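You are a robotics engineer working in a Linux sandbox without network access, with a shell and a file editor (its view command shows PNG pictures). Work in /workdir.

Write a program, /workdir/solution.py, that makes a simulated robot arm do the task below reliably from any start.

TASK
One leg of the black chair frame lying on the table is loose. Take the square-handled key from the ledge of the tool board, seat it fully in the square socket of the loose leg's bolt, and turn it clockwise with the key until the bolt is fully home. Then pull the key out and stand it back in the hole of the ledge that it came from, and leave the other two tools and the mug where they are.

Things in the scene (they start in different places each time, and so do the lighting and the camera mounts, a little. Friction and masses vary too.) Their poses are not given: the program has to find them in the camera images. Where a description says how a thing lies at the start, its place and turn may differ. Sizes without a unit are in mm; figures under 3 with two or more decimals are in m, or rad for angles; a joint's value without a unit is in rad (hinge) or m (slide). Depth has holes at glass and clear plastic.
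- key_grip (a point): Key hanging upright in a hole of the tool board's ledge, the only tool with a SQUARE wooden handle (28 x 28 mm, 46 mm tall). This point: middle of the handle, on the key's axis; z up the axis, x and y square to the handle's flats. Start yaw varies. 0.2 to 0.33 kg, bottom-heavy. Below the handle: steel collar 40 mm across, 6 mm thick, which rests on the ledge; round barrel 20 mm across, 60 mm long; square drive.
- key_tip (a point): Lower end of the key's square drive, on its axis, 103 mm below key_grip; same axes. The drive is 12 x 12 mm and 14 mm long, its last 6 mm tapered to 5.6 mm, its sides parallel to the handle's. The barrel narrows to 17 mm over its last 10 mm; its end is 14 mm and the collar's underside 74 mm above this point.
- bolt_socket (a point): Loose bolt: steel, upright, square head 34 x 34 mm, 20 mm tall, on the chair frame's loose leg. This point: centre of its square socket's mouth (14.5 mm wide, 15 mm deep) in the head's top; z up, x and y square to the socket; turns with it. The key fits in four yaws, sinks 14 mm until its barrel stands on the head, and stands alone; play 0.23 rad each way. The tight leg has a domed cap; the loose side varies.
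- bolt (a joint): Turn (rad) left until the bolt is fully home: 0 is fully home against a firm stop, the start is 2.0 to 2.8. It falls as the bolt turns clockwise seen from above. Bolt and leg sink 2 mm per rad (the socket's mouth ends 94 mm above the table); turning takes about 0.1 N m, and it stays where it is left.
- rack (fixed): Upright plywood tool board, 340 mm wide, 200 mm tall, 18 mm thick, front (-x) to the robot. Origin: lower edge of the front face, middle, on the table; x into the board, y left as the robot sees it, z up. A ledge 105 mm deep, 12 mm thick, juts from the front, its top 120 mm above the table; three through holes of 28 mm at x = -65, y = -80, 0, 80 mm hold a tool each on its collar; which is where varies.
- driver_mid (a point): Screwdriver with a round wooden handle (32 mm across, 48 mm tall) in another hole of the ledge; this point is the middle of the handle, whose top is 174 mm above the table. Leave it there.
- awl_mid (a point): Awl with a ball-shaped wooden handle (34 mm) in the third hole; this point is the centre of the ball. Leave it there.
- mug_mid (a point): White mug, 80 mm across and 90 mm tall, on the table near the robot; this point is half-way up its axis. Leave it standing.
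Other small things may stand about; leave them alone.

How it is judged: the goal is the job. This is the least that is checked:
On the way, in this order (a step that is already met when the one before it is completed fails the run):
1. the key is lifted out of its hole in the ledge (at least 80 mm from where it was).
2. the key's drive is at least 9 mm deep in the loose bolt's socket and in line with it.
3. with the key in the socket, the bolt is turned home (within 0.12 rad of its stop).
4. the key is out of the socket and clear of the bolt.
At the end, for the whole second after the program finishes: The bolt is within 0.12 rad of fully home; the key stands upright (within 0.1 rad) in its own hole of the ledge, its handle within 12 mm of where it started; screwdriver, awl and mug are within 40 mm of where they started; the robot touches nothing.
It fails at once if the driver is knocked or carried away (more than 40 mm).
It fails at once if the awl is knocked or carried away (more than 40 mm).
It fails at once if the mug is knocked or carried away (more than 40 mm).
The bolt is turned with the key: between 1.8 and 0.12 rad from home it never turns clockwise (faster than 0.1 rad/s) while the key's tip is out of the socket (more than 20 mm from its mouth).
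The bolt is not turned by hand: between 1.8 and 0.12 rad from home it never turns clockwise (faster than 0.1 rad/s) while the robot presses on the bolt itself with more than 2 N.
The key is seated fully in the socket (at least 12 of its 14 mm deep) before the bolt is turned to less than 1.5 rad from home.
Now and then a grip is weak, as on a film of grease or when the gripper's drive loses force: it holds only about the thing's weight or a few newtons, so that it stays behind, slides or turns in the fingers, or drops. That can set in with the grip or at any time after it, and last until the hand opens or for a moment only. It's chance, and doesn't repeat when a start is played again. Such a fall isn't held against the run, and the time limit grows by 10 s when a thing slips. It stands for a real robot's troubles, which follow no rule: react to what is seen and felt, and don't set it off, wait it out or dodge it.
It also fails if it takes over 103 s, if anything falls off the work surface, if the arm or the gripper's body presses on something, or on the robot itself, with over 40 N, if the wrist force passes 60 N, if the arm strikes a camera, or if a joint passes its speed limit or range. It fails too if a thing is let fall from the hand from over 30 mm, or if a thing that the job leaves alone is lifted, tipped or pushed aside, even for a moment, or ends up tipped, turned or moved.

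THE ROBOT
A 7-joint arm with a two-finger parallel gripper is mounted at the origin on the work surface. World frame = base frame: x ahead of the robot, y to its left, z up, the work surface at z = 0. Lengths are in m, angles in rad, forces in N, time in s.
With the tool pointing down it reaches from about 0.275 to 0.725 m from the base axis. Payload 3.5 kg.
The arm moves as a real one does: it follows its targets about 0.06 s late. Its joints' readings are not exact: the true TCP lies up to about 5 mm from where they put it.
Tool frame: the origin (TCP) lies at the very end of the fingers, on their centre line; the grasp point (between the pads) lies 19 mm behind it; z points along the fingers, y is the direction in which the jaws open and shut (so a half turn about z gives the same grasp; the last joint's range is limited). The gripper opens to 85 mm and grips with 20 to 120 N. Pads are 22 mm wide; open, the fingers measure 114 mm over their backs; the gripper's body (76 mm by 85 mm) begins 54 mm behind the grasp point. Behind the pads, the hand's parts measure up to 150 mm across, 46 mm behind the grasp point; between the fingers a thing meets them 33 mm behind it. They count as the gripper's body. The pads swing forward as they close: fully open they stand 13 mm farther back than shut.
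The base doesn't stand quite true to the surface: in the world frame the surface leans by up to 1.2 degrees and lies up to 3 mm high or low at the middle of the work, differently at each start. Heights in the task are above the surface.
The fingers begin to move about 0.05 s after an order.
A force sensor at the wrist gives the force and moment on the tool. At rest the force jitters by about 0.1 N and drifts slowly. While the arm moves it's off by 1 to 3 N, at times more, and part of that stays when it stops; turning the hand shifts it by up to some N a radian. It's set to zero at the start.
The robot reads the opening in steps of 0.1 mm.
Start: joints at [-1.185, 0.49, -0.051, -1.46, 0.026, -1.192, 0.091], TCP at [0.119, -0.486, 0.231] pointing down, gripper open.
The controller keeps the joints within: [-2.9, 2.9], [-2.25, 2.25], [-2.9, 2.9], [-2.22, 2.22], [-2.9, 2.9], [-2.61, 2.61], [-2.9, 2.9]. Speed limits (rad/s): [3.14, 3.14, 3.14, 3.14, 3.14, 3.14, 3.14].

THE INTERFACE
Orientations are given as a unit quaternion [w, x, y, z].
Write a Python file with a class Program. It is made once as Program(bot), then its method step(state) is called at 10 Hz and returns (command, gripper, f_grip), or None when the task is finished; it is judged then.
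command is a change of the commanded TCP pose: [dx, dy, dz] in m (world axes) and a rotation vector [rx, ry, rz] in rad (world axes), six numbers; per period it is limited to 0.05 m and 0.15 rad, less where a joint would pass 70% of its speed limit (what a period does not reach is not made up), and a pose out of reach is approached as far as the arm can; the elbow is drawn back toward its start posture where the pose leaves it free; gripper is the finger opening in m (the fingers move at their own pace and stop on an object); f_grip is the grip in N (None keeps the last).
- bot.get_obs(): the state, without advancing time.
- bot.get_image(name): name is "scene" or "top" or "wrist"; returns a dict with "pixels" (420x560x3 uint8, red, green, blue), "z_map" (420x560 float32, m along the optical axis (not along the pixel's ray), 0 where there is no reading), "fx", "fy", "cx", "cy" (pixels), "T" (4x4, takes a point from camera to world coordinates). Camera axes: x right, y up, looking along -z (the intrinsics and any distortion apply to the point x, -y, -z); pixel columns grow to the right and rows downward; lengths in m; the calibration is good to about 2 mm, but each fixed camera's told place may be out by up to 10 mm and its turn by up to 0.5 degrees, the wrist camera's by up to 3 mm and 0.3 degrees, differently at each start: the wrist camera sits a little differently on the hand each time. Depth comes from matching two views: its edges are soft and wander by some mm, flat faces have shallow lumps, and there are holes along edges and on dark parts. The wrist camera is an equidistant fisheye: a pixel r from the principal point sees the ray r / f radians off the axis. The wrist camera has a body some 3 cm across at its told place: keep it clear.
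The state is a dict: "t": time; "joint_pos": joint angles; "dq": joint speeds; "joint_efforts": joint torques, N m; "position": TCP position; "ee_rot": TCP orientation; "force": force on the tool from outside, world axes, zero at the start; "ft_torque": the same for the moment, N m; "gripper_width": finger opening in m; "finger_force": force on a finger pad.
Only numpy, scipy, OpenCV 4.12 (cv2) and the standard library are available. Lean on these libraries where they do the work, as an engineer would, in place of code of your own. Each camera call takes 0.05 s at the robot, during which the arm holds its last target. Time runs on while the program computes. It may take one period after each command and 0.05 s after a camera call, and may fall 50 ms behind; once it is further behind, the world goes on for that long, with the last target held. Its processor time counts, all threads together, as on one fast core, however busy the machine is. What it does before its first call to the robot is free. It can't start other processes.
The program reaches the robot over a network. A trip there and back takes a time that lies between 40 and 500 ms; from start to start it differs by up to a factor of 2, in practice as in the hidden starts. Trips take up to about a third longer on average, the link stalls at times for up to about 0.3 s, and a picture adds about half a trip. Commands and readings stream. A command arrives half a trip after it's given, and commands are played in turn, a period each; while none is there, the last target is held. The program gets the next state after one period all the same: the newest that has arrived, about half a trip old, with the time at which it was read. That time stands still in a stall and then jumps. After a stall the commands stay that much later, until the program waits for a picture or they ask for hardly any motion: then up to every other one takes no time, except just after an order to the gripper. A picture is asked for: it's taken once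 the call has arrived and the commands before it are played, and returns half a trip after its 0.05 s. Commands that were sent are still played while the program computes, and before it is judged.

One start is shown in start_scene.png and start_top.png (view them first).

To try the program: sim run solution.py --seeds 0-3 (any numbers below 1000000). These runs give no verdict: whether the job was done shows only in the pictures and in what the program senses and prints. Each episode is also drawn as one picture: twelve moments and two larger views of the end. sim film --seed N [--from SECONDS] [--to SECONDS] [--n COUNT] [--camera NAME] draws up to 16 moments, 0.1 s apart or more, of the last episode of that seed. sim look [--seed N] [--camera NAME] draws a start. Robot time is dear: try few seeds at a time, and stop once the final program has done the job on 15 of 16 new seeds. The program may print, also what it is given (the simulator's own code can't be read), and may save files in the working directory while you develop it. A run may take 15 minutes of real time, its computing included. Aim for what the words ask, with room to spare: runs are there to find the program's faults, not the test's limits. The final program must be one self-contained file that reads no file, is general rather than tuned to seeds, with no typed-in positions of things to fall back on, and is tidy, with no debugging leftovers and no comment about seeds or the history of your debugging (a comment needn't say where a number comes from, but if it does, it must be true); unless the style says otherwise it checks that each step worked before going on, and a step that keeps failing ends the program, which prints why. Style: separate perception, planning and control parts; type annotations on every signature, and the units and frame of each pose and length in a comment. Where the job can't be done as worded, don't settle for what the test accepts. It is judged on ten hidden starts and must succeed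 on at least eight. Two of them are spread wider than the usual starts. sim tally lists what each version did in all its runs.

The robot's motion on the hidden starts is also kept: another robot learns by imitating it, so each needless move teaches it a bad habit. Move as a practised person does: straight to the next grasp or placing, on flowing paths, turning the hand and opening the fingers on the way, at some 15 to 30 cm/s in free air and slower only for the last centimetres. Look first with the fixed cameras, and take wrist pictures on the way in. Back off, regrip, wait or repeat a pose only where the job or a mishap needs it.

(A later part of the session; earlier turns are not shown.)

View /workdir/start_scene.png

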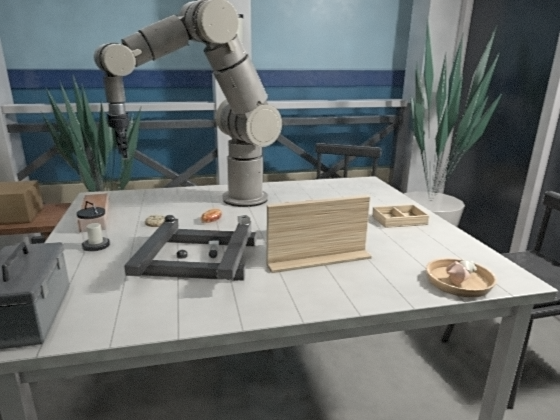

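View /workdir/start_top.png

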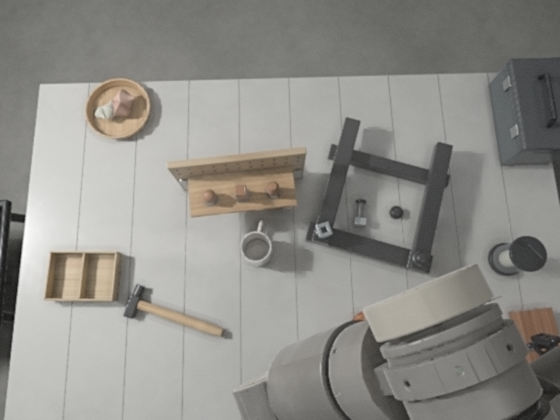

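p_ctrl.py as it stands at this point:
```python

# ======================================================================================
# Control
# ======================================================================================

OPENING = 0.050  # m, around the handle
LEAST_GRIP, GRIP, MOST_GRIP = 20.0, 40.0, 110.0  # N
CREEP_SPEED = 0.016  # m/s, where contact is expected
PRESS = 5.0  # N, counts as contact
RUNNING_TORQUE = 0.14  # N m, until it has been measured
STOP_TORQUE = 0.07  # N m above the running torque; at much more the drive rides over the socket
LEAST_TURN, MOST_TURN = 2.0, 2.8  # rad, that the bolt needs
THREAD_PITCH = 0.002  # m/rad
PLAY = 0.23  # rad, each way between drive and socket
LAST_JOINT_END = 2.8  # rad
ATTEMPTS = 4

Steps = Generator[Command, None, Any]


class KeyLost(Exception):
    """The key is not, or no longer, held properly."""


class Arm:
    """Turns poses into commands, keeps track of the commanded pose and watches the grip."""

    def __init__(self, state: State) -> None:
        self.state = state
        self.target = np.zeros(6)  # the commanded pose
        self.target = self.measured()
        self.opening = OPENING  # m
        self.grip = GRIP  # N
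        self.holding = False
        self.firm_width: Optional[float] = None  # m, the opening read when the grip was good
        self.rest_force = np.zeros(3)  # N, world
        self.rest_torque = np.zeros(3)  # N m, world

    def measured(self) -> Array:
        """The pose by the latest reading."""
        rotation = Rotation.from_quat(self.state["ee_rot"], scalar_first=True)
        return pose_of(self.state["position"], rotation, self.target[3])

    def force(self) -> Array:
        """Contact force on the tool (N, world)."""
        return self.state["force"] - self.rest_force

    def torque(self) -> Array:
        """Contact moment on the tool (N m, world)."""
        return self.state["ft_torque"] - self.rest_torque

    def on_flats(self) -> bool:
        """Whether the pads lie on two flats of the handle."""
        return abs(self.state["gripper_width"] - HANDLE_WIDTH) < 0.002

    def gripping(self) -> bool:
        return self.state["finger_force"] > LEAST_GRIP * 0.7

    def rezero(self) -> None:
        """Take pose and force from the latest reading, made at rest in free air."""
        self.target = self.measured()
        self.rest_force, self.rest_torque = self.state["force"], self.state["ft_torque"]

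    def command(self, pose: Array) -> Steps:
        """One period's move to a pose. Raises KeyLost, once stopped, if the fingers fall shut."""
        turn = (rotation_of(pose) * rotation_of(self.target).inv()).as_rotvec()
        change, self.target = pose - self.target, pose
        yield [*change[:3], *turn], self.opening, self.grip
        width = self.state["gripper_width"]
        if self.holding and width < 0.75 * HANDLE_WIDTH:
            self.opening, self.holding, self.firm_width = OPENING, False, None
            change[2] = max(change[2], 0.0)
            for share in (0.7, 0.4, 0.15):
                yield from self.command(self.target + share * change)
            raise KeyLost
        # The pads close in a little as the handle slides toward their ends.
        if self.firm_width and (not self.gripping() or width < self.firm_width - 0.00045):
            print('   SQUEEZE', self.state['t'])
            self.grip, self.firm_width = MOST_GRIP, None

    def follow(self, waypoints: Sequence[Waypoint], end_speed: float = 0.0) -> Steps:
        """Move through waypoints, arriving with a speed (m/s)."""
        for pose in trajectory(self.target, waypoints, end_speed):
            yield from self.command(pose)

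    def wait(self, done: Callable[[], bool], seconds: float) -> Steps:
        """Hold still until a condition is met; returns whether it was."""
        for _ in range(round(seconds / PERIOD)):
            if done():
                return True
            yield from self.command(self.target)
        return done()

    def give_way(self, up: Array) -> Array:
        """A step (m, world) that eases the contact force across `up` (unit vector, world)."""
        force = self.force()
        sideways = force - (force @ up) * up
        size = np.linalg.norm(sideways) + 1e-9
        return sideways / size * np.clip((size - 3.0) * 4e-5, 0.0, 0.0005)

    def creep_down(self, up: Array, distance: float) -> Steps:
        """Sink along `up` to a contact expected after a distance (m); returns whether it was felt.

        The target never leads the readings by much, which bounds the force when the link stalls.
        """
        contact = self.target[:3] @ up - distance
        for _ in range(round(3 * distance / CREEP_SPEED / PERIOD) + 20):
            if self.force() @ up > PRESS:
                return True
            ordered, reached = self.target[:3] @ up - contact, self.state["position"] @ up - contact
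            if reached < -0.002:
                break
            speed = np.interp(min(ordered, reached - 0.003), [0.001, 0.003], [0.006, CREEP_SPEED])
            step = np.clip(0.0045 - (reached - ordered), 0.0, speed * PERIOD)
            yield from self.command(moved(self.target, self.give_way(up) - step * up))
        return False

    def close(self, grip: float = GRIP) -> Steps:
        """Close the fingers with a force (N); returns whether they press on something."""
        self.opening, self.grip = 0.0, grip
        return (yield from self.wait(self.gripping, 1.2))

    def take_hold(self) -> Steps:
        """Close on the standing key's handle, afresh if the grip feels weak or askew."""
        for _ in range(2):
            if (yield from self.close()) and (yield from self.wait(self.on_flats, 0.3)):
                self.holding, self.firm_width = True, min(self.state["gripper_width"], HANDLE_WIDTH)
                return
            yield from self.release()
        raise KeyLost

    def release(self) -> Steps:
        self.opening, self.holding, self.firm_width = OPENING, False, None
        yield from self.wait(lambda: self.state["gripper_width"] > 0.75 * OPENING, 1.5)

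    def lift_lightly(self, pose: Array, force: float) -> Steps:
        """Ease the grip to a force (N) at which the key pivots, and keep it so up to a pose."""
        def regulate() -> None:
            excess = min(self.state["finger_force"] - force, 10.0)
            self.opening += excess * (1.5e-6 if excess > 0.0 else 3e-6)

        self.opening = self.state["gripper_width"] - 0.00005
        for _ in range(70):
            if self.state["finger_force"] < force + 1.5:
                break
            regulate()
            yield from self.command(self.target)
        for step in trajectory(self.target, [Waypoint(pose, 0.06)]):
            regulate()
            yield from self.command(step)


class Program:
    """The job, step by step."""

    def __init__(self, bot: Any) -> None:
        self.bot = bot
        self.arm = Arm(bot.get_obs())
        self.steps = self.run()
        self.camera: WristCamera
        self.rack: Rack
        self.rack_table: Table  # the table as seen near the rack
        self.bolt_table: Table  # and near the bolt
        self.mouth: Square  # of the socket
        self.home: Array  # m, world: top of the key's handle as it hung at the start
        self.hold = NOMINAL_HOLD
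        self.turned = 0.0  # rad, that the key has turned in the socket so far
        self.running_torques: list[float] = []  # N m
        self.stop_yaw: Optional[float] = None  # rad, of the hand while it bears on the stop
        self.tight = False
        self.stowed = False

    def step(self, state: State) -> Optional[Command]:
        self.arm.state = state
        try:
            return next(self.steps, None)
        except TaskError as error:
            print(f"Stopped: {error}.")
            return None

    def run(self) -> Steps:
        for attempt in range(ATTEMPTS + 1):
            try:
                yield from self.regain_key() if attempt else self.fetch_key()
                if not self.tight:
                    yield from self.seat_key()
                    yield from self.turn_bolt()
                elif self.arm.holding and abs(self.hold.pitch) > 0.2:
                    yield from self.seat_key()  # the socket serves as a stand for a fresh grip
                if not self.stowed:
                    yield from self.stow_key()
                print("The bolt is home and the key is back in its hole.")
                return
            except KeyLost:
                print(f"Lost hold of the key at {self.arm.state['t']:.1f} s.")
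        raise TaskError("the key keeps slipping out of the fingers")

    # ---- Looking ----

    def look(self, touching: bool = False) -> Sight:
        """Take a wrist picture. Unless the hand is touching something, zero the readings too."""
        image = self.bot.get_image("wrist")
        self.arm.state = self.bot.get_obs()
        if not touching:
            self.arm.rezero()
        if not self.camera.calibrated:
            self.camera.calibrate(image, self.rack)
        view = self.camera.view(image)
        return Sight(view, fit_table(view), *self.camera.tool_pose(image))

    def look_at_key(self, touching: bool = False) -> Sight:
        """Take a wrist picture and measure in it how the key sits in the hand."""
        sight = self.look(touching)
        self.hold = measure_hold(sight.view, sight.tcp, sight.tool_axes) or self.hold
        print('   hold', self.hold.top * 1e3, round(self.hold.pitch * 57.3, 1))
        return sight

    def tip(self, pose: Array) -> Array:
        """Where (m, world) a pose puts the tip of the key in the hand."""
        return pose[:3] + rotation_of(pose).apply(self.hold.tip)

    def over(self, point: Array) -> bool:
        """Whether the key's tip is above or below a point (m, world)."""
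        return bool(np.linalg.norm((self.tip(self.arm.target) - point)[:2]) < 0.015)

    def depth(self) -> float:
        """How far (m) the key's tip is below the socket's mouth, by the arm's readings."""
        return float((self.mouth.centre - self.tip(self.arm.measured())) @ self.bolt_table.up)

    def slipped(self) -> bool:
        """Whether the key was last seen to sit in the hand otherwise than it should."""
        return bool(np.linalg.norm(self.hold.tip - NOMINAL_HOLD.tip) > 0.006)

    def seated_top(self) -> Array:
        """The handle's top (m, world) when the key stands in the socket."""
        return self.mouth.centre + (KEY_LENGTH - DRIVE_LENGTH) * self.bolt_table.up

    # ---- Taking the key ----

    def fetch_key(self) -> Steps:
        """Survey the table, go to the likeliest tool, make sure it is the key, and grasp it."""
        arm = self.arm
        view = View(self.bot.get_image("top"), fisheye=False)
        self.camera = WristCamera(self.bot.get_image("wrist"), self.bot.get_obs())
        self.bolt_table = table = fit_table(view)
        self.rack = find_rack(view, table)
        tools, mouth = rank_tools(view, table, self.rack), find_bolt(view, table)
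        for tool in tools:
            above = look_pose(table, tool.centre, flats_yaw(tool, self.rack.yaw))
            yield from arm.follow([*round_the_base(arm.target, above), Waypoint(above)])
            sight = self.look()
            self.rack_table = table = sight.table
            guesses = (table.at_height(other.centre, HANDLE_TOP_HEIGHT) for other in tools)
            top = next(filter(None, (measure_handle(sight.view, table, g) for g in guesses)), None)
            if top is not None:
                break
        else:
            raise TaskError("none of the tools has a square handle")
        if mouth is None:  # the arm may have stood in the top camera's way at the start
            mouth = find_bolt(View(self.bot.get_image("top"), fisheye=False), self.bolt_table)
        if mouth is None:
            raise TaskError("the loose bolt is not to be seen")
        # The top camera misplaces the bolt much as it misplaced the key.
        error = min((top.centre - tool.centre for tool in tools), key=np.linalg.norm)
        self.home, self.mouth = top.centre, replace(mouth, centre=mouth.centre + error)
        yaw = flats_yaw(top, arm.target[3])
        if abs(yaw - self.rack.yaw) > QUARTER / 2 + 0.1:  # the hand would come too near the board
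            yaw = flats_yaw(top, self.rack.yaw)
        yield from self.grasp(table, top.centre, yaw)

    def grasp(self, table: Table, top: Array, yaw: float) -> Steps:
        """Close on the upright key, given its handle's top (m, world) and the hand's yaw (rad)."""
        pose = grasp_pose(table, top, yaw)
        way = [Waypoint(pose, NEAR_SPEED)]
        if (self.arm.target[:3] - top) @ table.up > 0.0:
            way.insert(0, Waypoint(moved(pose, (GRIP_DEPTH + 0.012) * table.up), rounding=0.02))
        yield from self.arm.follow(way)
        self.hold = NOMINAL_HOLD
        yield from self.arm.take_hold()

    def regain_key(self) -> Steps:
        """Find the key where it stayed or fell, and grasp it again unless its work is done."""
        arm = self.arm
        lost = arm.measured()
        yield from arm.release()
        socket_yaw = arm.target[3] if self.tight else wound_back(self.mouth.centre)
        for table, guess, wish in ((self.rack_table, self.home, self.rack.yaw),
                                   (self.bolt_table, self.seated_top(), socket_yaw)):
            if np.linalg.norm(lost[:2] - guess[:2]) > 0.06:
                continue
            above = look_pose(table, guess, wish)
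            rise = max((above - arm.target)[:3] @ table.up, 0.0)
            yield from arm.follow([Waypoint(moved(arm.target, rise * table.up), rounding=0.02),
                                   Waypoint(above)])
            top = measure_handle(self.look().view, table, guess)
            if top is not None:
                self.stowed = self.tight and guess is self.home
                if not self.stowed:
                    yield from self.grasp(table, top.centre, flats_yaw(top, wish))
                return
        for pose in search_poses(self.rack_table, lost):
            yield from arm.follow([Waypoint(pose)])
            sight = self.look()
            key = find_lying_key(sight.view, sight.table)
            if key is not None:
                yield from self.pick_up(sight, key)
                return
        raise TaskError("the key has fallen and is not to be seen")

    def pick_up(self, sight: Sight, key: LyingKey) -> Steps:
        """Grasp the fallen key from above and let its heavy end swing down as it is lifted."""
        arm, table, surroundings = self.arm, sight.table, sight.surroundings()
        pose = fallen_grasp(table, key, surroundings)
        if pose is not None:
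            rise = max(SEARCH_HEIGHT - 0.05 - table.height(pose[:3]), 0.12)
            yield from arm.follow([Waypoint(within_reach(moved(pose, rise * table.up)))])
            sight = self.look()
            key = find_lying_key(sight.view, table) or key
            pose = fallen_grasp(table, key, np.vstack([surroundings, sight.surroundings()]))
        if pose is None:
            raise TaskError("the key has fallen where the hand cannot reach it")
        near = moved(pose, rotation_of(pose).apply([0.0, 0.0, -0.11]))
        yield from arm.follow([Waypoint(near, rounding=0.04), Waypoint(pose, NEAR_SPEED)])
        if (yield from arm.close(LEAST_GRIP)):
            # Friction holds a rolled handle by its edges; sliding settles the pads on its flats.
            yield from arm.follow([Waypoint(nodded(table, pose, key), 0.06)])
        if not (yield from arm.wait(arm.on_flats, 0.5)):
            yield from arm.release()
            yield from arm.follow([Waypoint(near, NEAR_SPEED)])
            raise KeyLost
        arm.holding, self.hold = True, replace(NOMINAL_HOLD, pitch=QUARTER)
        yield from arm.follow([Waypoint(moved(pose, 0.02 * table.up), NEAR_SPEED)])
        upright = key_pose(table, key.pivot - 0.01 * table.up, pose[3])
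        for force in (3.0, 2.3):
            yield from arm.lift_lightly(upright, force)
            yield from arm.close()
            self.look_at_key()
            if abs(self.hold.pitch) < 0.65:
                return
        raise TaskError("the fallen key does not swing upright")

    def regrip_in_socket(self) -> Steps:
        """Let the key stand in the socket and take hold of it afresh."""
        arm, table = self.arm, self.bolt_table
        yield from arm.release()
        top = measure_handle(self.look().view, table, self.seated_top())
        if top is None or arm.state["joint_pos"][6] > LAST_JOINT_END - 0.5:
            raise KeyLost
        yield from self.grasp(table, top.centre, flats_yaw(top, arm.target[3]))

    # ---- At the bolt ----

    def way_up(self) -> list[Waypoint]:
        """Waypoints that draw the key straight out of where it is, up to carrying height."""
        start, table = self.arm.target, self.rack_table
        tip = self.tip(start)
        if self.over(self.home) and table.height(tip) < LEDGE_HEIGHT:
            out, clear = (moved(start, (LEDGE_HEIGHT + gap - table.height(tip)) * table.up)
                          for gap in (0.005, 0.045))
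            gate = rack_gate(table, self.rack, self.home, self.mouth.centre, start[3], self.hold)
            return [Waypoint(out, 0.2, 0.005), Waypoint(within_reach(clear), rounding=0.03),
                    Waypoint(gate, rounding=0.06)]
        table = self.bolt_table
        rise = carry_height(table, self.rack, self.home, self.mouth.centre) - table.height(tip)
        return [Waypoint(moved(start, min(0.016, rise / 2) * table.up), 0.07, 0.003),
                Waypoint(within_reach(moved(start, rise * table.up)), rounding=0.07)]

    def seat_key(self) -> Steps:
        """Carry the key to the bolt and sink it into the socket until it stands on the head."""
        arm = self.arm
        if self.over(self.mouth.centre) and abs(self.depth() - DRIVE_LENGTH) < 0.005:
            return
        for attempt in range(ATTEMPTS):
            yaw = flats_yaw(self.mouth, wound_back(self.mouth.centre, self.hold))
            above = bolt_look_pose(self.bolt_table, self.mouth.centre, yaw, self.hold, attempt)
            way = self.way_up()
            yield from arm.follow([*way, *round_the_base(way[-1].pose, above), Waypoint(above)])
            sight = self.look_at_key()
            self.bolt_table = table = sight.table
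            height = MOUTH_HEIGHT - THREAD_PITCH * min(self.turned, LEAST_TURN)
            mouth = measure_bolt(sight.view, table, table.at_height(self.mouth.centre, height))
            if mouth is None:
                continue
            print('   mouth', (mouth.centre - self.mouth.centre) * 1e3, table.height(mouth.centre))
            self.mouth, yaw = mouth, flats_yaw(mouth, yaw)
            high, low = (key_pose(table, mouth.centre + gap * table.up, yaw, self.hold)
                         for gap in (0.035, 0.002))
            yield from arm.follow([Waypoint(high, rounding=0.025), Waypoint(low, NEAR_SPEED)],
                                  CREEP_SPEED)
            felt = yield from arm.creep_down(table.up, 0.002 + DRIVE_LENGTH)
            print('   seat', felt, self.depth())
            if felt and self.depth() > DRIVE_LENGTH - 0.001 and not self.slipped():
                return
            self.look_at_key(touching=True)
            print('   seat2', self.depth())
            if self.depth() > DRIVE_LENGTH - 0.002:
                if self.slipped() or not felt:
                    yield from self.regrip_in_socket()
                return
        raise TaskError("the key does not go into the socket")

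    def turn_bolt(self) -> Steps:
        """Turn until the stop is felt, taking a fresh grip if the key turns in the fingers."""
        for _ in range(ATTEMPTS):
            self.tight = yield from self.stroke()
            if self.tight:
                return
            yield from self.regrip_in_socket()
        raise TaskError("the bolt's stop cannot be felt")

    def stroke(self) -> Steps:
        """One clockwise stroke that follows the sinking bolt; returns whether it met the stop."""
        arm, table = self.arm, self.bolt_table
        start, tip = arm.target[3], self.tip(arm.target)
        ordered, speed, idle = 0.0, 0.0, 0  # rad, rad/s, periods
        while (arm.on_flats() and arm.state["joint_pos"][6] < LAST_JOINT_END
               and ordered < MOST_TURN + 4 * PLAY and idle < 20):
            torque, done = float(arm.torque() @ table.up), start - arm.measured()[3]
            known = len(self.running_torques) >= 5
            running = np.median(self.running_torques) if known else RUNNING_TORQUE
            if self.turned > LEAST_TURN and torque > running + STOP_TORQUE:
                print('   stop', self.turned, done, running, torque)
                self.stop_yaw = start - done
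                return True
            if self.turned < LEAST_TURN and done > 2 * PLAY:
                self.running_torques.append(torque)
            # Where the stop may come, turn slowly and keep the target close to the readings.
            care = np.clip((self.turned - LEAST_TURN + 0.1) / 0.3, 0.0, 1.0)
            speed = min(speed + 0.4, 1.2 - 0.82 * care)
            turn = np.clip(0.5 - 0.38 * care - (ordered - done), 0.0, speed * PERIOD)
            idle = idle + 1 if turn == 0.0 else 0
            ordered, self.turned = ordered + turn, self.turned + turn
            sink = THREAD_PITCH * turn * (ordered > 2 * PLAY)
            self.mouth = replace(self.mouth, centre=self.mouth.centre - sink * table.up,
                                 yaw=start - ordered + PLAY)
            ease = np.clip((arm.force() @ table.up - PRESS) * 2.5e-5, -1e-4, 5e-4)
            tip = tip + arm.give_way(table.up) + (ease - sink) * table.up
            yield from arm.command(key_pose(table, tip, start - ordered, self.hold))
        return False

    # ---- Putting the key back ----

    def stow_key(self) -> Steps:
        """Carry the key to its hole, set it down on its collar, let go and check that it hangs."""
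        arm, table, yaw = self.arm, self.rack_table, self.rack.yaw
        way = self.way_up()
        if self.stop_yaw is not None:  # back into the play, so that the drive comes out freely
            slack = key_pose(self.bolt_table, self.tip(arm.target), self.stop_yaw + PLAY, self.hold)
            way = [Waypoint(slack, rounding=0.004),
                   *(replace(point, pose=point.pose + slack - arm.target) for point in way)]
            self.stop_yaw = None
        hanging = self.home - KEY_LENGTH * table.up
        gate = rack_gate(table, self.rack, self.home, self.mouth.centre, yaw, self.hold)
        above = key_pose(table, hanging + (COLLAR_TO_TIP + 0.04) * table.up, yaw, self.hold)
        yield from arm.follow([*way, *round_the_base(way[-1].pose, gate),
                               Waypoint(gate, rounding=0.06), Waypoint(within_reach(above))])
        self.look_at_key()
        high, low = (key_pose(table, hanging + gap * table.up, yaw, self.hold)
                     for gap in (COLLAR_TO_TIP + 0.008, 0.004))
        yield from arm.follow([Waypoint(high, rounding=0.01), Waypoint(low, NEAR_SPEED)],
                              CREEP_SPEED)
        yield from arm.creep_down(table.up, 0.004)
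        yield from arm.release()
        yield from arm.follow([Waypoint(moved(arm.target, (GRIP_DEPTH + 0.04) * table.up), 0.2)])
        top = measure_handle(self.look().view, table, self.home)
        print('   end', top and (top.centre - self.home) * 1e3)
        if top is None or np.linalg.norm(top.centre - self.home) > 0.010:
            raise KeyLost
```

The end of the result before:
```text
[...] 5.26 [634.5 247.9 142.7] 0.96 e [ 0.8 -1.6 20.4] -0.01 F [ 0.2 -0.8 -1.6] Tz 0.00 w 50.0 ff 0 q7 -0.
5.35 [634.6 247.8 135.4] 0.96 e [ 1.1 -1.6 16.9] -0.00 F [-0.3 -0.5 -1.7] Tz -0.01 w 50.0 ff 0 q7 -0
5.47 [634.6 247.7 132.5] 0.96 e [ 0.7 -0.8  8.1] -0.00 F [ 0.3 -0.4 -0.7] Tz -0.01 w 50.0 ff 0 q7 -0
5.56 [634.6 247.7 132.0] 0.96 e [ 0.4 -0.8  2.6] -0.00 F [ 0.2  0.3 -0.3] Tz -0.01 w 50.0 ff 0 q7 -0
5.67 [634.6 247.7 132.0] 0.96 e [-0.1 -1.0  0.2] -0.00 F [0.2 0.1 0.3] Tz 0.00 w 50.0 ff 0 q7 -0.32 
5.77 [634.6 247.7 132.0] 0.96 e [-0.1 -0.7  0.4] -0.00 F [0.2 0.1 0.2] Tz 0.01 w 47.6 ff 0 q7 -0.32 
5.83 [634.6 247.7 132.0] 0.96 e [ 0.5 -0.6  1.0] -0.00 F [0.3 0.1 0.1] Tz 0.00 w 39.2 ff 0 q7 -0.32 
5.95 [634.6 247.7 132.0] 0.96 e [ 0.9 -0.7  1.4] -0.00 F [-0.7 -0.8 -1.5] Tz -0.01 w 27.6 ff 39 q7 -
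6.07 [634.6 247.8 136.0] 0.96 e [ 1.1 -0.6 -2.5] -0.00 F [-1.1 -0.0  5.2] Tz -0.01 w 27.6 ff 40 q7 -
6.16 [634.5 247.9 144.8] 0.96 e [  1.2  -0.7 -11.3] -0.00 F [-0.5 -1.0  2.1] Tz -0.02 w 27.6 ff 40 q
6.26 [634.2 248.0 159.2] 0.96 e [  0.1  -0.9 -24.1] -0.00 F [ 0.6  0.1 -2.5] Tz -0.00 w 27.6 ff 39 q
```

```bash
cd /workdir; python3 - <<'E'
import re
c=open('p_ctrl.py').read()
c=c.replace("""            print('   SQUEEZE', self.state['t'])\n""","""            print(f"The grip gives at {self.state['t']:.1f} s; gripping harder.")\n""")
c=re.sub(r" *print\('   .*\n","",c)
c=c.replace('''print("The bolt is home and the key is back in its hole.")''','''print(f"The bolt is home after {self.turned:.2f} rad, and the key is in its hole.")''')
open('p_ctrl.py','w').write(c)
E
cat p_head.py p_perc.py p_plan.py p_ctrl.py | cat -s | python3 -c "
import sys,re
s=sys.stdin.read()
s=re.sub(r'\n\n(?=(def |class |@dataclass|# =====+\n# [A-Z]))','\n\n\n',s)
open('solution.py','w').write(s)"; awk 'length>100{print FILENAME":"FNR}' solution.py; wc -l solution.py; sed -n 1,600p solution.py
```

```text
1162 solution.py
"""Tighten the chair's loose bolt with the square key, then put the key back.

Units are m, rad, N and s throughout. Frames: "world" is the robot's base frame, "tool" has its
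origin at the TCP (z along the fingers, y along the jaws' travel). A "height" is measured from
the table, a "yaw" is counter-clockwise seen from above, from world x.
"""
from __future__ import annotations

from dataclasses import dataclass, replace
from typing import Any, Callable, Generator, Optional, Sequence

import cv2
import numpy as np
from scipy import ndimage
from scipy.optimize import least_squares
from scipy.spatial.transform import Rotation, Slerp

cv2.setNumThreads(1)

Array = np.ndarray
State = dict[str, Any]
Image = dict[str, Any]
Command = tuple[list[float], float, float]  # TCP step (world; m, rad), opening (m), grip (N)

# Sizes of the things, m.
LEDGE_HEIGHT = 0.120
BOARD_HEIGHT = 0.200
BOARD_WIDTH = 0.340
HOLE_PITCH = 0.080
HOLE_TO_BOARD = 0.074  # from a hole's axis to the board's middle plane
HANDLE_WIDTH = 0.028
HANDLE_FLAT = 0.0266  # the handle's top inside its rounded edges
HANDLE_TOP_HEIGHT = 0.172  # with the key hanging in the ledge
KEY_LENGTH = 0.126  # from the handle's top to the tip
COLLAR_TO_TIP = 0.074  # from the collar's underside
DRIVE_LENGTH = 0.014
HEAD_WIDTH = 0.034
SOCKET_WIDTH = 0.0145
LEG_HEIGHT = 0.072  # of the top of the chair's legs
MOUTH_HEIGHT = 0.099  # of the socket, with the bolt loose
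BOLT_OUTLINE = (HEAD_WIDTH, SOCKET_WIDTH)
# Handle, collar and barrel: half width, then start and end down from the handle's top.
KEY_PROFILE = ((0.014, 0.0, 0.046), (0.020, 0.046, 0.052), (0.010, 0.052, 0.112))
# Spots that tell a lying key: along its axis from the handle's middle, sideways, the key's radius
# there (0 for a spot beside it) and whether it is wood.
KEY_PROBES = ((-0.014, 0.0, 0.015, True), (0.014, 0.0, 0.015, True), (0.042, 0.0, 0.010, False),
              (0.076, 0.0, 0.010, False), (0.059, 0.0, 0.010, False), (0.026, 0.0, 0.018, False),
              (0.050, 0.019, 0.0, False), (0.050, -0.019, 0.0, False), (0.072, 0.019, 0.0, False),
              (0.072, -0.019, 0.0, False), (-0.034, 0.0, 0.0, False))
PAD_EDGE_SEEN = 0.0092  # tool x of the pads' near edge as the soft depth picture shows it

PERIOD = 0.1  # s
QUARTER = np.pi / 2
ANY_YAW = np.radians(np.arange(0.0, 90.0, 5.0))


class TaskError(Exception):
    """A step has failed for good."""


def wrap(angle: float, period: float) -> float:
    """The angle (rad) brought to within half a period (rad) of zero."""
    return (angle + period / 2) % period - period / 2


def unit(vector: Array) -> Array:
    return vector / np.linalg.norm(vector)


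# ======================================================================================
# Perception
# ======================================================================================


class View:
    """One colour and depth picture with its camera model."""

    def __init__(self, image: Image, fisheye: bool) -> None:
        self.colour: Array = image["pixels"].astype(np.float32)
        self.shades: Array = np.log(self.colour + 12.0)  # edges count alike in light and shade
        self.depth: Array = image["z_map"]  # m along the optical axis
        self.focal = np.array([image["fx"], image["fy"]])  # pixels
        self.centre = np.array([image["cx"], image["cy"]])  # pixels
        self.axes: Array = image["T"][:3, :3] * [1, -1, -1]  # right, down, ahead; world
        self.origin: Array = image["T"][:3, 3]  # m, world
        self.fisheye = fisheye
        rows, columns = np.indices(self.depth.shape, dtype=np.float32)
        x = (columns - image["cx"]) / image["fx"]
        y = (rows - image["cy"]) / image["fy"]
        if fisheye:
            angle = np.maximum(np.hypot(x, y), 1e-6)
            stretch = np.tan(angle) / angle
            x, y = x * stretch, y * stretch
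        local = np.dstack([x * self.depth, y * self.depth, self.depth])
        self.points: Array = local @ self.axes.T + self.origin  # m, world, one a pixel
        self.valid: Array = self.depth > 0

    def project(self, points: Array) -> Array:
        """Pixel (column, row) of points (m, world)."""
        local = (points - self.origin) @ self.axes
        plane = local[..., :2] / np.maximum(local[..., 2:], 1e-3)
        if self.fisheye:
            radius = np.maximum(np.linalg.norm(plane, axis=-1, keepdims=True), 1e-9)
            plane = plane * np.arctan(radius) / radius
        return plane * self.focal + self.centre

    def sample(self, layer: Array, points: Array) -> Array:
        """Values of an image layer at a 2-D grid of points (m, world)."""
        pixels = self.project(points).astype(np.float32)
        return cv2.remap(layer, pixels, None, cv2.INTER_CUBIC, borderMode=cv2.BORDER_REPLICATE)


@dataclass(frozen=True)
class Table:
    """The work surface."""

    up: Array  # unit normal, world
    offset: float  # m, distance of the surface from the world's origin along `up`

    def height(self, points: Array) -> Array:
        """Height (m) of points (m, world)."""
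        return points @ self.up - self.offset

    def at_height(self, point: Array, height: float) -> Array:
        """The point (m, world) moved along the normal to a height (m)."""
        return point + (height - self.height(point)) * self.up

    def axes(self, yaw: float) -> Array:
        """Columns x, y, z (world) of an upright frame with the yaw (rad)."""
        y = unit(np.cross(self.up, [np.cos(yaw), np.sin(yaw), 0.0]))
        return np.column_stack([np.cross(y, self.up), y, self.up])


@dataclass(frozen=True)
class Square:
    """A level square face: the top of the key's handle or of the bolt's head."""

    centre: Array  # m, world
    yaw: float  # rad, of one of its sides
    score: float  # strength of its outline in the picture


@dataclass(frozen=True)
class Rack:
    yaw: float  # rad, of the direction into the board
    tools: Array  # 3 x 3, m, world: the holes' axes at the height of the handles' tops


def fit_table(view: View) -> Table:
    """The dominant plane near z = 0."""
    points = view.points[::4, ::4][view.valid[::4, ::4]]
    points = points[(np.abs(points[:, 2]) < 0.04) & (np.hypot(points[:, 0], points[:, 1]) < 0.9)]
    design = np.column_stack([points[:, :2], np.ones(len(points))])
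    inliers = np.ones(len(points), bool)
    for tolerance in (0.015, 0.008, 0.005, 0.004, 0.004):
        plane = np.linalg.lstsq(design[inliers], points[inliers, 2], rcond=None)[0]
        inliers = np.abs(design @ plane - points[:, 2]) < tolerance
    up = unit(np.array([-plane[0], -plane[1], 1.0]))
    return Table(up, float(plane[2] * up[2]))


def level_grid(centre: Array, axes: Array, reach: float, cell: float) -> Array:
    """Square grid of points (m, world) about a centre, in the plane of the first two axes."""
    count = round(reach / cell)
    ticks = np.arange(-count, count + 1) * cell
    return centre + ticks[:, None, None] * axes[:, 0] + ticks[None, :, None] * axes[:, 1]


def search_square(view: View, layer: Array, table: Table, guess: Array, widths: Sequence[float],
                  slack: float, cell: float, yaws: Array = ANY_YAW) -> Square:
    """The best outline of concentric level squares (`widths`, m) near a guess (m, world).

    For each trial yaw (rad) the image layer is resampled in the squares' plane, `cell` (m) to a
    pixel, and straight edges are summed for every centre within `slack` (m) of the guess.
    """
    halves = [round(width / 2 / cell) for width in widths]
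    free = round(slack / cell)
    middle = max(halves) + free + 2
    best = Square(guess, 0.0, -1.0)

    def shifted(values: Array, row: int, column: int) -> Array:
        return values[middle + row - free:middle + row + free + 1,
                      middle + column - free:middle + column + free + 1]

    for yaw in yaws:
        grid = level_grid(guess, table.axes(yaw), middle * cell, cell)
        patch = view.sample(layer, grid)
        score = np.zeros((2 * free + 1, 2 * free + 1))
        for across in (0, 1):
            slope = np.gradient(patch, axis=across)
            for half in halves:
                window = (half | 1, 1) if across == 0 else (1, half | 1)
                edge = np.sqrt(np.linalg.norm(cv2.blur(slope, window), axis=2))
                for side in (-half, half):
                    for along in (-(half // 2), half // 2):
                        score += shifted(edge, *((side, along) if across == 0 else (along, side)))
        if score.max() > best.score:
            row, column = np.unravel_index(score.argmax(), score.shape)
            best = Square(shifted(grid, 0, 0)[row, column], float(yaw), float(score.max()))
    return best


def refine_square(view: View, layer: Array, table: Table, rough: Square,
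                  widths: Sequence[float]) -> Square:
    """A finer search about a rough result."""
    yaws = rough.yaw + np.radians([-3.0, -1.5, 0.0, 1.5, 3.0])
    return search_square(view, layer, table, rough.centre, widths, 0.0015, 0.00035, yaws)


def find_rack(view: View, table: Table) -> Rack:
    """The tool board, as a long top edge with a ledge and three handles on one side of it."""
    height = table.height(view.points)
    labels, count = ndimage.label(view.valid & (height > 0.105) & (height < 0.23))
    for label in np.flatnonzero(np.bincount(labels.ravel())[1:] > 1000) + 1:
        points, heights = view.points[labels == label], height[labels == label]
        top = points[heights > BOARD_HEIGHT - 0.016]
        ledge = points[np.abs(heights - LEDGE_HEIGHT) < 0.008]
        if len(top) < 100 or len(ledge) < 300:
            continue
        middle = np.median(top, axis=0)
        along = cv2.fitLine(top[:, :2].astype(np.float32), cv2.DIST_L1, 0, 1e-4, 1e-4)[:2, 0]
        inward = np.array([along[1], -along[0]])
        inward *= np.sign(inward @ (middle - ledge.mean(axis=0))[:2])
        yaw = float(np.arctan2(inward[1], inward[0]))
        axes = table.axes(yaw)
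        ends = np.percentile((top - middle) @ axes[:, 1], [1, 99])
        if abs(ends[1] - ends[0] - BOARD_WIDTH) > 0.06:
            continue
        middle = middle + ends.mean() * axes[:, 1]
        handles = (points[heights > LEDGE_HEIGHT + 0.03] - middle) @ axes
        holes = np.array([[-HOLE_TO_BOARD, k * HOLE_PITCH, 0.0] for k in (-1, 0, 1)])
        groups = [handles[np.linalg.norm((handles - hole)[:, :2], axis=1) < 0.032] - hole
                  for hole in holes]
        if min(len(group) for group in groups) < 10:
            continue
        holes += np.mean([group.mean(axis=0) for group in groups], axis=0)
        return Rack(yaw, np.array([table.at_height(middle + axes @ hole, HANDLE_TOP_HEIGHT)
                                   for hole in holes]))
    raise TaskError("the tool board is not to be seen")


def rank_tools(view: View, table: Table, rack: Rack) -> list[Square]:
    """The three handles as seen from afar, the most square and evenly lit top first."""
    ranked = []
    for tool in rack.tools:
        top = search_square(view, view.shades, table, tool, [HANDLE_WIDTH], 0.007, 0.001)
        face = view.sample(view.shades, level_grid(top.centre, table.axes(top.yaw), 0.011, 0.001))
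        shading = min(face.mean(axis=2).std(axis=grain).mean() for grain in (0, 1))
        ranked.append(replace(top, score=top.score / np.sqrt(shading + 1e-4)))
    return sorted(ranked, key=lambda top: -top.score)


def find_bolt(view: View, table: Table) -> Optional[Square]:
    """The loose bolt's head, roughly: a bright square with a dark middle, on a dark leg."""
    height = table.height(view.points)
    grey = view.colour.mean(axis=2)
    dark = grey < 0.65 * np.median(grey[view.valid & (np.abs(height) < 0.005)])
    near = view.valid & (np.hypot(view.points[..., 0], view.points[..., 1]) < 0.82)
    leg = near & dark & (np.abs(height - LEG_HEIGHT) < 0.012)
    if not leg.any():
        return None
    steel = near & (np.abs(height - MOUTH_HEIGHT) < 0.018) & (grey > 1.3 * np.median(grey[leg]))
    density = cv2.blur(steel.astype(np.float32), (15, 15))
    density[cv2.blur(leg.astype(np.float32), (41, 41)) < 0.03] = 0.0
    while density.max() > 0.15:
        row, column = np.unravel_index(density.argmax(), density.shape)
        window = np.s_[max(row - 9, 0):row + 10, max(column - 9, 0):column + 10]
        density[window] = 0.0
        guess = table.at_height(view.points[window][steel[window]].mean(axis=0), MOUTH_HEIGHT)
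        head = search_square(view, view.shades, table, guess, BOLT_OUTLINE, 0.010, 0.001)
        face = view.sample(grey, level_grid(head.centre, table.axes(head.yaw), 0.014, 0.002))
        rim = np.ones(face.shape, bool)
        rim[3:-3, 3:-3] = False
        if head.score > 5.5 and face[6:-6, 6:-6].mean() < 0.7 * np.percentile(face[rim], 20):
            return head
    return None


def measure_bolt(view: View, table: Table, guess: Array) -> Optional[Square]:
    """The socket's mouth in a wrist picture, near a guess (m, world)."""
    rough = search_square(view, view.shades, table, guess, BOLT_OUTLINE, 0.024, 0.001)
    local = (view.points[view.valid] - rough.centre) @ table.axes(rough.yaw)
    reach = np.abs(local[:, :2]).max(axis=1)
    rim = local[(reach > 0.010) & (reach < 0.014) & (np.abs(local[:, 2]) < 0.03), 2]
    if len(rim) < 120:
        return None
    low, level, high = np.percentile(rim, [20, 50, 80])
    if abs(level) > 0.008 or high - low > 0.004:
        return None
    ray = rough.centre - view.origin
    rough = replace(rough, centre=rough.centre + ray * level / (ray @ table.up))
    return refine_square(view, view.shades, table, rough, BOLT_OUTLINE)


def measure_handle(view: View, table: Table, guess: Array) -> Optional[Square]:
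    """The top of the upright key in a wrist picture, near a guess (m, world)."""
    axes = table.axes(0.0)
    local = (view.points - guess) @ axes
    near = view.valid & (np.hypot(local[..., 0], local[..., 1]) < 0.032)
    near &= (np.abs(local[..., 2]) < 0.014) & (view.colour[..., 0] > 1.1 * view.colour[..., 2])
    if near.sum() < 200:
        return None
    level = np.percentile(local[near, 2], 70)
    top = local[near & (np.abs(local[..., 2] - level) < 0.002)]
    guess = guess + axes @ [*top[:, :2].mean(axis=0), np.median(top[:, 2])]
    drop = np.where(view.valid, np.abs((view.points - guess) @ table.up), 1.0)
    relief = cv2.medianBlur(np.clip(drop / 0.003 - 0.3, 0.0, 1.0).astype(np.float32), 3)
    layer = np.dstack([view.shades, relief])
    rough = search_square(view, layer, table, guess, [HANDLE_FLAT], 0.004, 0.0007)
    face = refine_square(view, layer, table, rough, [HANDLE_FLAT])
    inner = view.sample(relief, level_grid(face.centre, table.axes(face.yaw), 0.011, 0.001))
    return face if np.mean(inner < 0.25) > 0.85 else None


def measure_mount_error(view: View, tcp: Array, tool_axes: Array) -> Array:
    """How far (m, tool frame) the wrist camera shows the open pads from where they are."""
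    local = (view.points[view.valid] - tcp) @ tool_axes
    local = local[(np.abs(local[:, 2] + 0.018) < 0.014) & (np.abs(local[:, 0]) < 0.02)]

    def commonest(values: Array) -> float:
        counts, edges = np.histogram(values, np.arange(-0.06, 0.06, 0.0001))
        return float(edges[ndimage.gaussian_filter1d(counts * 1.0, 4).argmax()]) + 0.00005

    pads = [local[np.abs(local[:, 1] - side * 0.045) < 0.012] for side in (-1, 1)]
    if min(len(pad) for pad in pads) < 100:
        return np.zeros(3)
    edge, middle = np.mean([[commonest(pad[:, 0]), commonest(pad[:, 1])] for pad in pads], axis=0)
    return np.clip([edge - PAD_EDGE_SEEN, middle, 0.0], -0.004, 0.004)


@dataclass(frozen=True)
class Hold:
    """How the key sits in the hand."""

    top: Array  # m, tool frame: middle of the handle's top
    pitch: float  # rad, turn of the key's axis from tool z about tool y

    @property
    def axis(self) -> Array:
        """Unit vector from handle to tip, tool frame."""
        return np.array([np.sin(self.pitch), 0.0, np.cos(self.pitch)])

    @property
    def tip(self) -> Array:
        """m, tool frame."""
        return self.top + KEY_LENGTH * self.axis


def key_distance(radial: Array, along: Array) -> Array:
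    """Signed distance (m) to the key's lengthwise section; m off its axis and down from its top."""
    distances = []
    for radius, start, end in KEY_PROFILE:
        a, b = np.abs(radial) - radius, np.abs(along - (start + end) / 2) - (end - start) / 2
        distances.append(np.hypot(np.maximum(a, 0), np.maximum(b, 0))
                         + np.minimum(np.maximum(a, b), 0))
    return np.min(distances, axis=0)


def measure_hold(view: View, tcp: Array, tool_axes: Array) -> Optional[Hold]:
    """Fit the key's section to the depth readings in the plane midway between the pads."""
    local = (view.points[view.valid] - tcp) @ tool_axes
    local = local[(np.abs(local[:, 1]) < 0.005) & (np.abs(local[:, 0]) < 0.05)
                  & (local[:, 2] > -0.055) & (local[:, 2] < 0.07)]
    if len(local) < 300:
        return None

    def misfit(pose: Sequence[Array], points: Array) -> Array:
        x, z, pitch = pose
        dx, dz = points[:, 0] - x, points[:, 2] - z
        return key_distance(dx * np.cos(pitch) - dz * np.sin(pitch),
                            dx * np.sin(pitch) + dz * np.cos(pitch))

    trials = np.mgrid[-0.024:0.0241:0.004, -0.05:0.0:0.004, -0.9:0.91:0.15].reshape(3, -1)
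    sparse = local[::len(local) // 60]
    costs = np.minimum(np.abs(misfit(trials[..., None], sparse)), 0.004).mean(axis=1)
    fit = least_squares(misfit, trials[:, costs.argmin()], args=(local,), loss="cauchy",
                        f_scale=0.0004, x_scale=[1.0, 1.0, 30.0], max_nfev=40)
    if np.mean(np.abs(fit.fun) < 0.001) < 0.5:
        return None
    return Hold(np.array([fit.x[0], 0.0, fit.x[1]]), float(fit.x[2]))


@dataclass(frozen=True)
class LyingKey:
    top: Array  # m, world: middle of the handle's end
    axis: Array  # unit vector from handle to tip, world

    @property
    def pivot(self) -> Array:
        """Where the pads take the handle (m, world)."""
        return self.top + 0.019 * self.axis

    def distance(self, points: Array) -> Array:
        """Signed distance (m) of points (m, world) from the key, its handle taken as round."""
        along = (points - self.top) @ self.axis
        radial = np.linalg.norm(points - self.top - along[:, None] * self.axis, axis=1)
        return key_distance(radial, along)


def find_lying_key(view: View, table: Table) -> Optional[LyingKey]:
    """A fallen key in a wrist picture: a wooden handle with a slim steel barrel in line."""
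    red, green, blue = np.moveaxis(view.colour, 2, 0)
    wood = (red > 1.15 * green) & (red > 1.3 * blue)
    height = table.height(view.points)
    ranges = np.linalg.norm(view.points - view.origin, axis=2) * view.valid
    ranges = cv2.medianBlur(ranges.astype(np.float32), 3)
    seeds = view.points[view.valid & wood & (height > 0.02) & (height < 0.165)
                        & (np.abs(height - LEDGE_HEIGHT) > 0.004)]
    if len(seeds) == 0:
        return None
    seeds = seeds[np.unique(np.round(seeds / 0.007), axis=0, return_index=True)[1]]
    rays = (seeds - view.origin) / np.linalg.norm(seeds - view.origin, axis=1, keepdims=True)
    middles = seeds + 0.015 * rays
    heading, slope = np.radians(np.mgrid[0:360:6, -52:29:10].reshape(2, -1))
    ahead = np.column_stack([np.cos(heading) * np.cos(slope), np.sin(heading) * np.cos(slope),
                             np.sin(slope)])
    aside = np.column_stack([-np.sin(heading), np.cos(heading), np.zeros_like(heading)])
    seed, turn = np.indices((len(seeds), len(ahead))).reshape(2, -1)
    cost = np.zeros(len(seed))
    last_pixel = np.array(wood.shape[::-1]) - 1
    for along, across, radius, wooden in KEY_PROBES:
        probes = middles[seed] + along * ahead[turn] + across * aside[turn]
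        column, row = np.clip(np.round(view.project(probes)), 0, last_pixel).astype(int).T
        nearer = np.linalg.norm(probes - view.origin, axis=1) - ranges[row, column]
        if radius > 0.0:
            cost += np.minimum(np.abs(nearer - radius) / 0.008, 1.0)
            cost += wood[row, column] != wooden
        else:
            cost += np.clip(nearer / 0.008, 0.0, 1.0)
        keep = cost < 1.8
        seed, turn, cost = seed[keep], turn[keep], cost[keep]
    if len(cost) == 0:
        return None
    axis = ahead[turn[cost.argmin()]]
    rough = LyingKey(middles[seed[cost.argmin()]] - 0.023 * axis, axis)
    points = view.points[view.valid & (height > 0.005)]
    points = points[np.abs(rough.distance(points)) < 0.006]
    fit = least_squares(lambda x: LyingKey(x[:3], unit(x[3:])).distance(points),
                        [*rough.top, *rough.axis], loss="cauchy", f_scale=0.0015,
                        x_scale=[1, 1, 1, 20, 20, 20], max_nfev=20)
    return LyingKey(fit.x[:3], unit(fit.x[3:]))


class WristCamera:
    """Wrist pictures, corrected for the mount's error and for the scale of the depth readings."""

    def __init__(self, image: Image, state: State) -> None:
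        """`image` and `state` are taken at rest, with the fingers wide open."""
        tool = np.eye(4)
        tool[:3, :3] = Rotation.from_quat(state["ee_rot"], scalar_first=True).as_matrix()
        tool[:3, 3] = state["position"]
        self.tool_in_camera = np.linalg.inv(image["T"]) @ tool
        self.open_hand = image
        self.calibrated = False
        self.depth_scale = 1.0
        self.mount_error = np.zeros(3)  # m, tool frame

    def tool_pose(self, image: Image) -> tuple[Array, Array]:
        """The TCP (m) and the tool's axes (columns) when the picture was taken; world."""
        tool = image["T"] @ self.tool_in_camera
        return tool[:3, 3], tool[:3, :3]

    def view(self, image: Image) -> View:
        pose = image["T"].copy()
        pose[:3, 3] -= self.tool_pose(image)[1] @ self.mount_error
        return View({**image, "T": pose, "z_map": image["z_map"] * self.depth_scale}, fisheye=True)

    def calibrate(self, image: Image, rack: Rack) -> None:
        """Take the depth scale from the ledge's known height, then the mount from the pads."""
        view = self.view(image)
        table = fit_table(view)
        points = view.points[::2, ::2][view.valid[::2, ::2]]
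        heights = table.height(points[np.linalg.norm(points - rack.tools[1], axis=1) < 0.12])
        ledge = heights[np.abs(heights - LEDGE_HEIGHT) < 0.004]
        if len(ledge) > 500:
            self.depth_scale *= LEDGE_HEIGHT / float(np.median(ledge))
        self.mount_error += measure_mount_error(self.view(self.open_hand),
                                                *self.tool_pose(self.open_hand))
        self.calibrated = True


@dataclass(frozen=True)
class Sight:
    """A wrist picture, with the table in it and the hand's pose when it was taken."""

    view: View
    table: Table
    tcp: Array  # m, world
    tool_axes: Array  # columns x, y, z; world

    def surroundings(self) -> Array:
        """The points seen (m, world), without the hand and its blurred outline."""
        hand = self.view.valid & ((self.view.points - self.tcp) @ self.tool_axes[:, 2] < 0.025)
        clear = self.view.valid & ~ndimage.maximum_filter(hand, 15)
        return self.view.points[::2, ::2][clear[::2, ::2]]


# ======================================================================================
# Planning
#
# A pose is six numbers: the TCP (m, world), the yaw of tool x (rad; not wrapped, so that it
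# tells how far the wrist is wound) and the tool's lean from straight down (x and y of a
# rotation vector, rad, world).
# ======================================================================================

FREE_SPEED = 0.28  # m/s
NEAR_SPEED = 0.13  # m/s, beside things
TURN_SPEED = 1.35  # rad/s
ACCELERATION = 0.6  # m/s^2
GRIP_DEPTH = 0.038  # m, from the handle's top down to the TCP
HANDLE_LOOK = 0.055  # m, of the TCP above the handle's top
BOLT_LOOK = 0.100  # m, of the tip above the socket; any lower, the key hides the bolt
SEARCH_HEIGHT = 0.290  # m, of the TCP when looking for a fallen key
NOMINAL_HOLD = Hold(np.array([0.0, 0.0, -GRIP_DEPTH]), 0.0)
# Fingers, links, body and camera with the jaws part open and a margin (m, tool frame):
# least and most x, least and most |y|, foremost z.
HAND_OUTLINE = ((-0.014, 0.014, 0.024, 0.044, 0.0), (-0.024, 0.024, 0.0, 0.068, -0.042),
                (-0.045, 0.045, 0.0, 0.068, -0.068), (0.0, 0.095, 0.0, 0.045, -0.118))
SHOULDER = np.array([0.0, 0.0, 0.345])  # m, world
ARM_REACH = 0.740  # m, from shoulder to wrist with the elbow still a little bent
HAND_LENGTH = 0.361  # m, from wrist to TCP
TOOL_DOWN = Rotation.from_rotvec([np.pi, 0.0, 0.0])


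@dataclass(frozen=True)
class Waypoint:
    pose: Array
    speed: float = FREE_SPEED  # m/s, on the way to it
    rounding: float = 0.0  # m, how far before and after it the corner is cut


def rotation_of(pose: Array) -> Rotation:
    """Tool to world."""
    return (Rotation.from_rotvec([pose[4], pose[5], 0.0])
            * Rotation.from_rotvec([0.0, 0.0, pose[3]]) * TOOL_DOWN)


def pose_of(tcp: Array, rotation: Rotation, near_yaw: float) -> Array:
    """The pose for a TCP (m, world) and a tool rotation, with its yaw near a given one (rad)."""
    lean = Rotation.align_vectors(rotation.apply([0.0, 0.0, -1.0]), [0.0, 0.0, 1.0])[0]
    yaw = (lean.inv() * rotation * TOOL_DOWN.inv()).as_rotvec()[2]
    return np.array([*tcp, near_yaw + wrap(yaw - near_yaw, 2 * np.pi), *lean.as_rotvec()[:2]])


def moved(pose: Array, shift: Array) -> Array:
    """The pose shifted (m, world)."""
    return pose + np.append(shift, np.zeros(3))


def within_reach(pose: Array) -> Array:
    """A pose in free air, drawn toward the base as far as the arm needs to reach it."""
    wrist = pose[:3] - rotation_of(pose).apply([0.0, 0.0, HAND_LENGTH]) - SHOULDER
    excess = np.hypot(wrist[0], wrist[1]) - np.sqrt(ARM_REACH ** 2 - wrist[2] ** 2)
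    return moved(pose, -max(excess, 0.0) * unit(wrist * [1.0, 1.0, 0.0]))


def key_pose(table: Table, tip: Array, yaw: float, hold: Hold = NOMINAL_HOLD) -> Array:
    """The pose that holds the key upright with its tip at a point (m, world) and a yaw (rad)."""
    rotation = (Rotation.from_matrix(table.axes(yaw)) * TOOL_DOWN
                * Rotation.from_rotvec([0.0, -hold.pitch, 0.0]))
    return pose_of(tip - rotation.apply(hold.tip), rotation, yaw)


def grasp_pose(table: Table, top: Array, yaw: float) -> Array:
    """The pose that grasps the upright key, given its handle's top (m, world) and a yaw (rad)."""
    return key_pose(table, top - KEY_LENGTH * table.up, yaw)


def look_pose(table: Table, top: Array, yaw: float) -> Array:
    """The pose from which the wrist camera sees a handle's top (m, world), at a yaw (rad)."""
    return within_reach(grasp_pose(table, top + (GRIP_DEPTH + HANDLE_LOOK) * table.up, yaw))


def flats_yaw(square: Square, wish: float) -> float:
    """The yaw (rad) square to the flats that is nearest to the one wished for."""
    return wish + wrap(square.yaw - wish, QUARTER)


def wound_back(bolt: Array, hold: Hold = NOMINAL_HOLD) -> float:
    """The hand's yaw (rad) at the bolt (m, world) that leaves the last joint room for the turn.

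    A hand that has to lean is turned so that it leans toward the base and stays within reach.
    """
    return float(np.arctan2(bolt[1], bolt[0]) + 1.5 + np.clip(hold.pitch, -0.3, 0.3))


def bolt_look_pose(table: Table, bolt: Array, yaw: float, hold: Hold, attempt: int) -> Array:
    """The pose, at a yaw (rad), from which the camera sees the bolt (m, world) past the key."""
    back = 0.008 * (1 + attempt) + 0.22 * max(-hold.pitch, 0.0)
    tip = bolt + table.axes(yaw) @ [-back, 0.0, BOLT_LOOK]
    return within_reach(key_pose(table, tip, yaw, hold))


def round_the_base(start: Array, end: Array) -> list[Waypoint]:
    """A waypoint that keeps a move between two poses away from the robot's base, if needed."""
    line = np.linspace(start, end, 21)
    radii = np.hypot(line[:, 0], line[:, 1])
    if radii.min() > min(0.36, radii[0] - 0.01, radii[-1] - 0.01):
        return []
    via = line[radii.argmin()]
```

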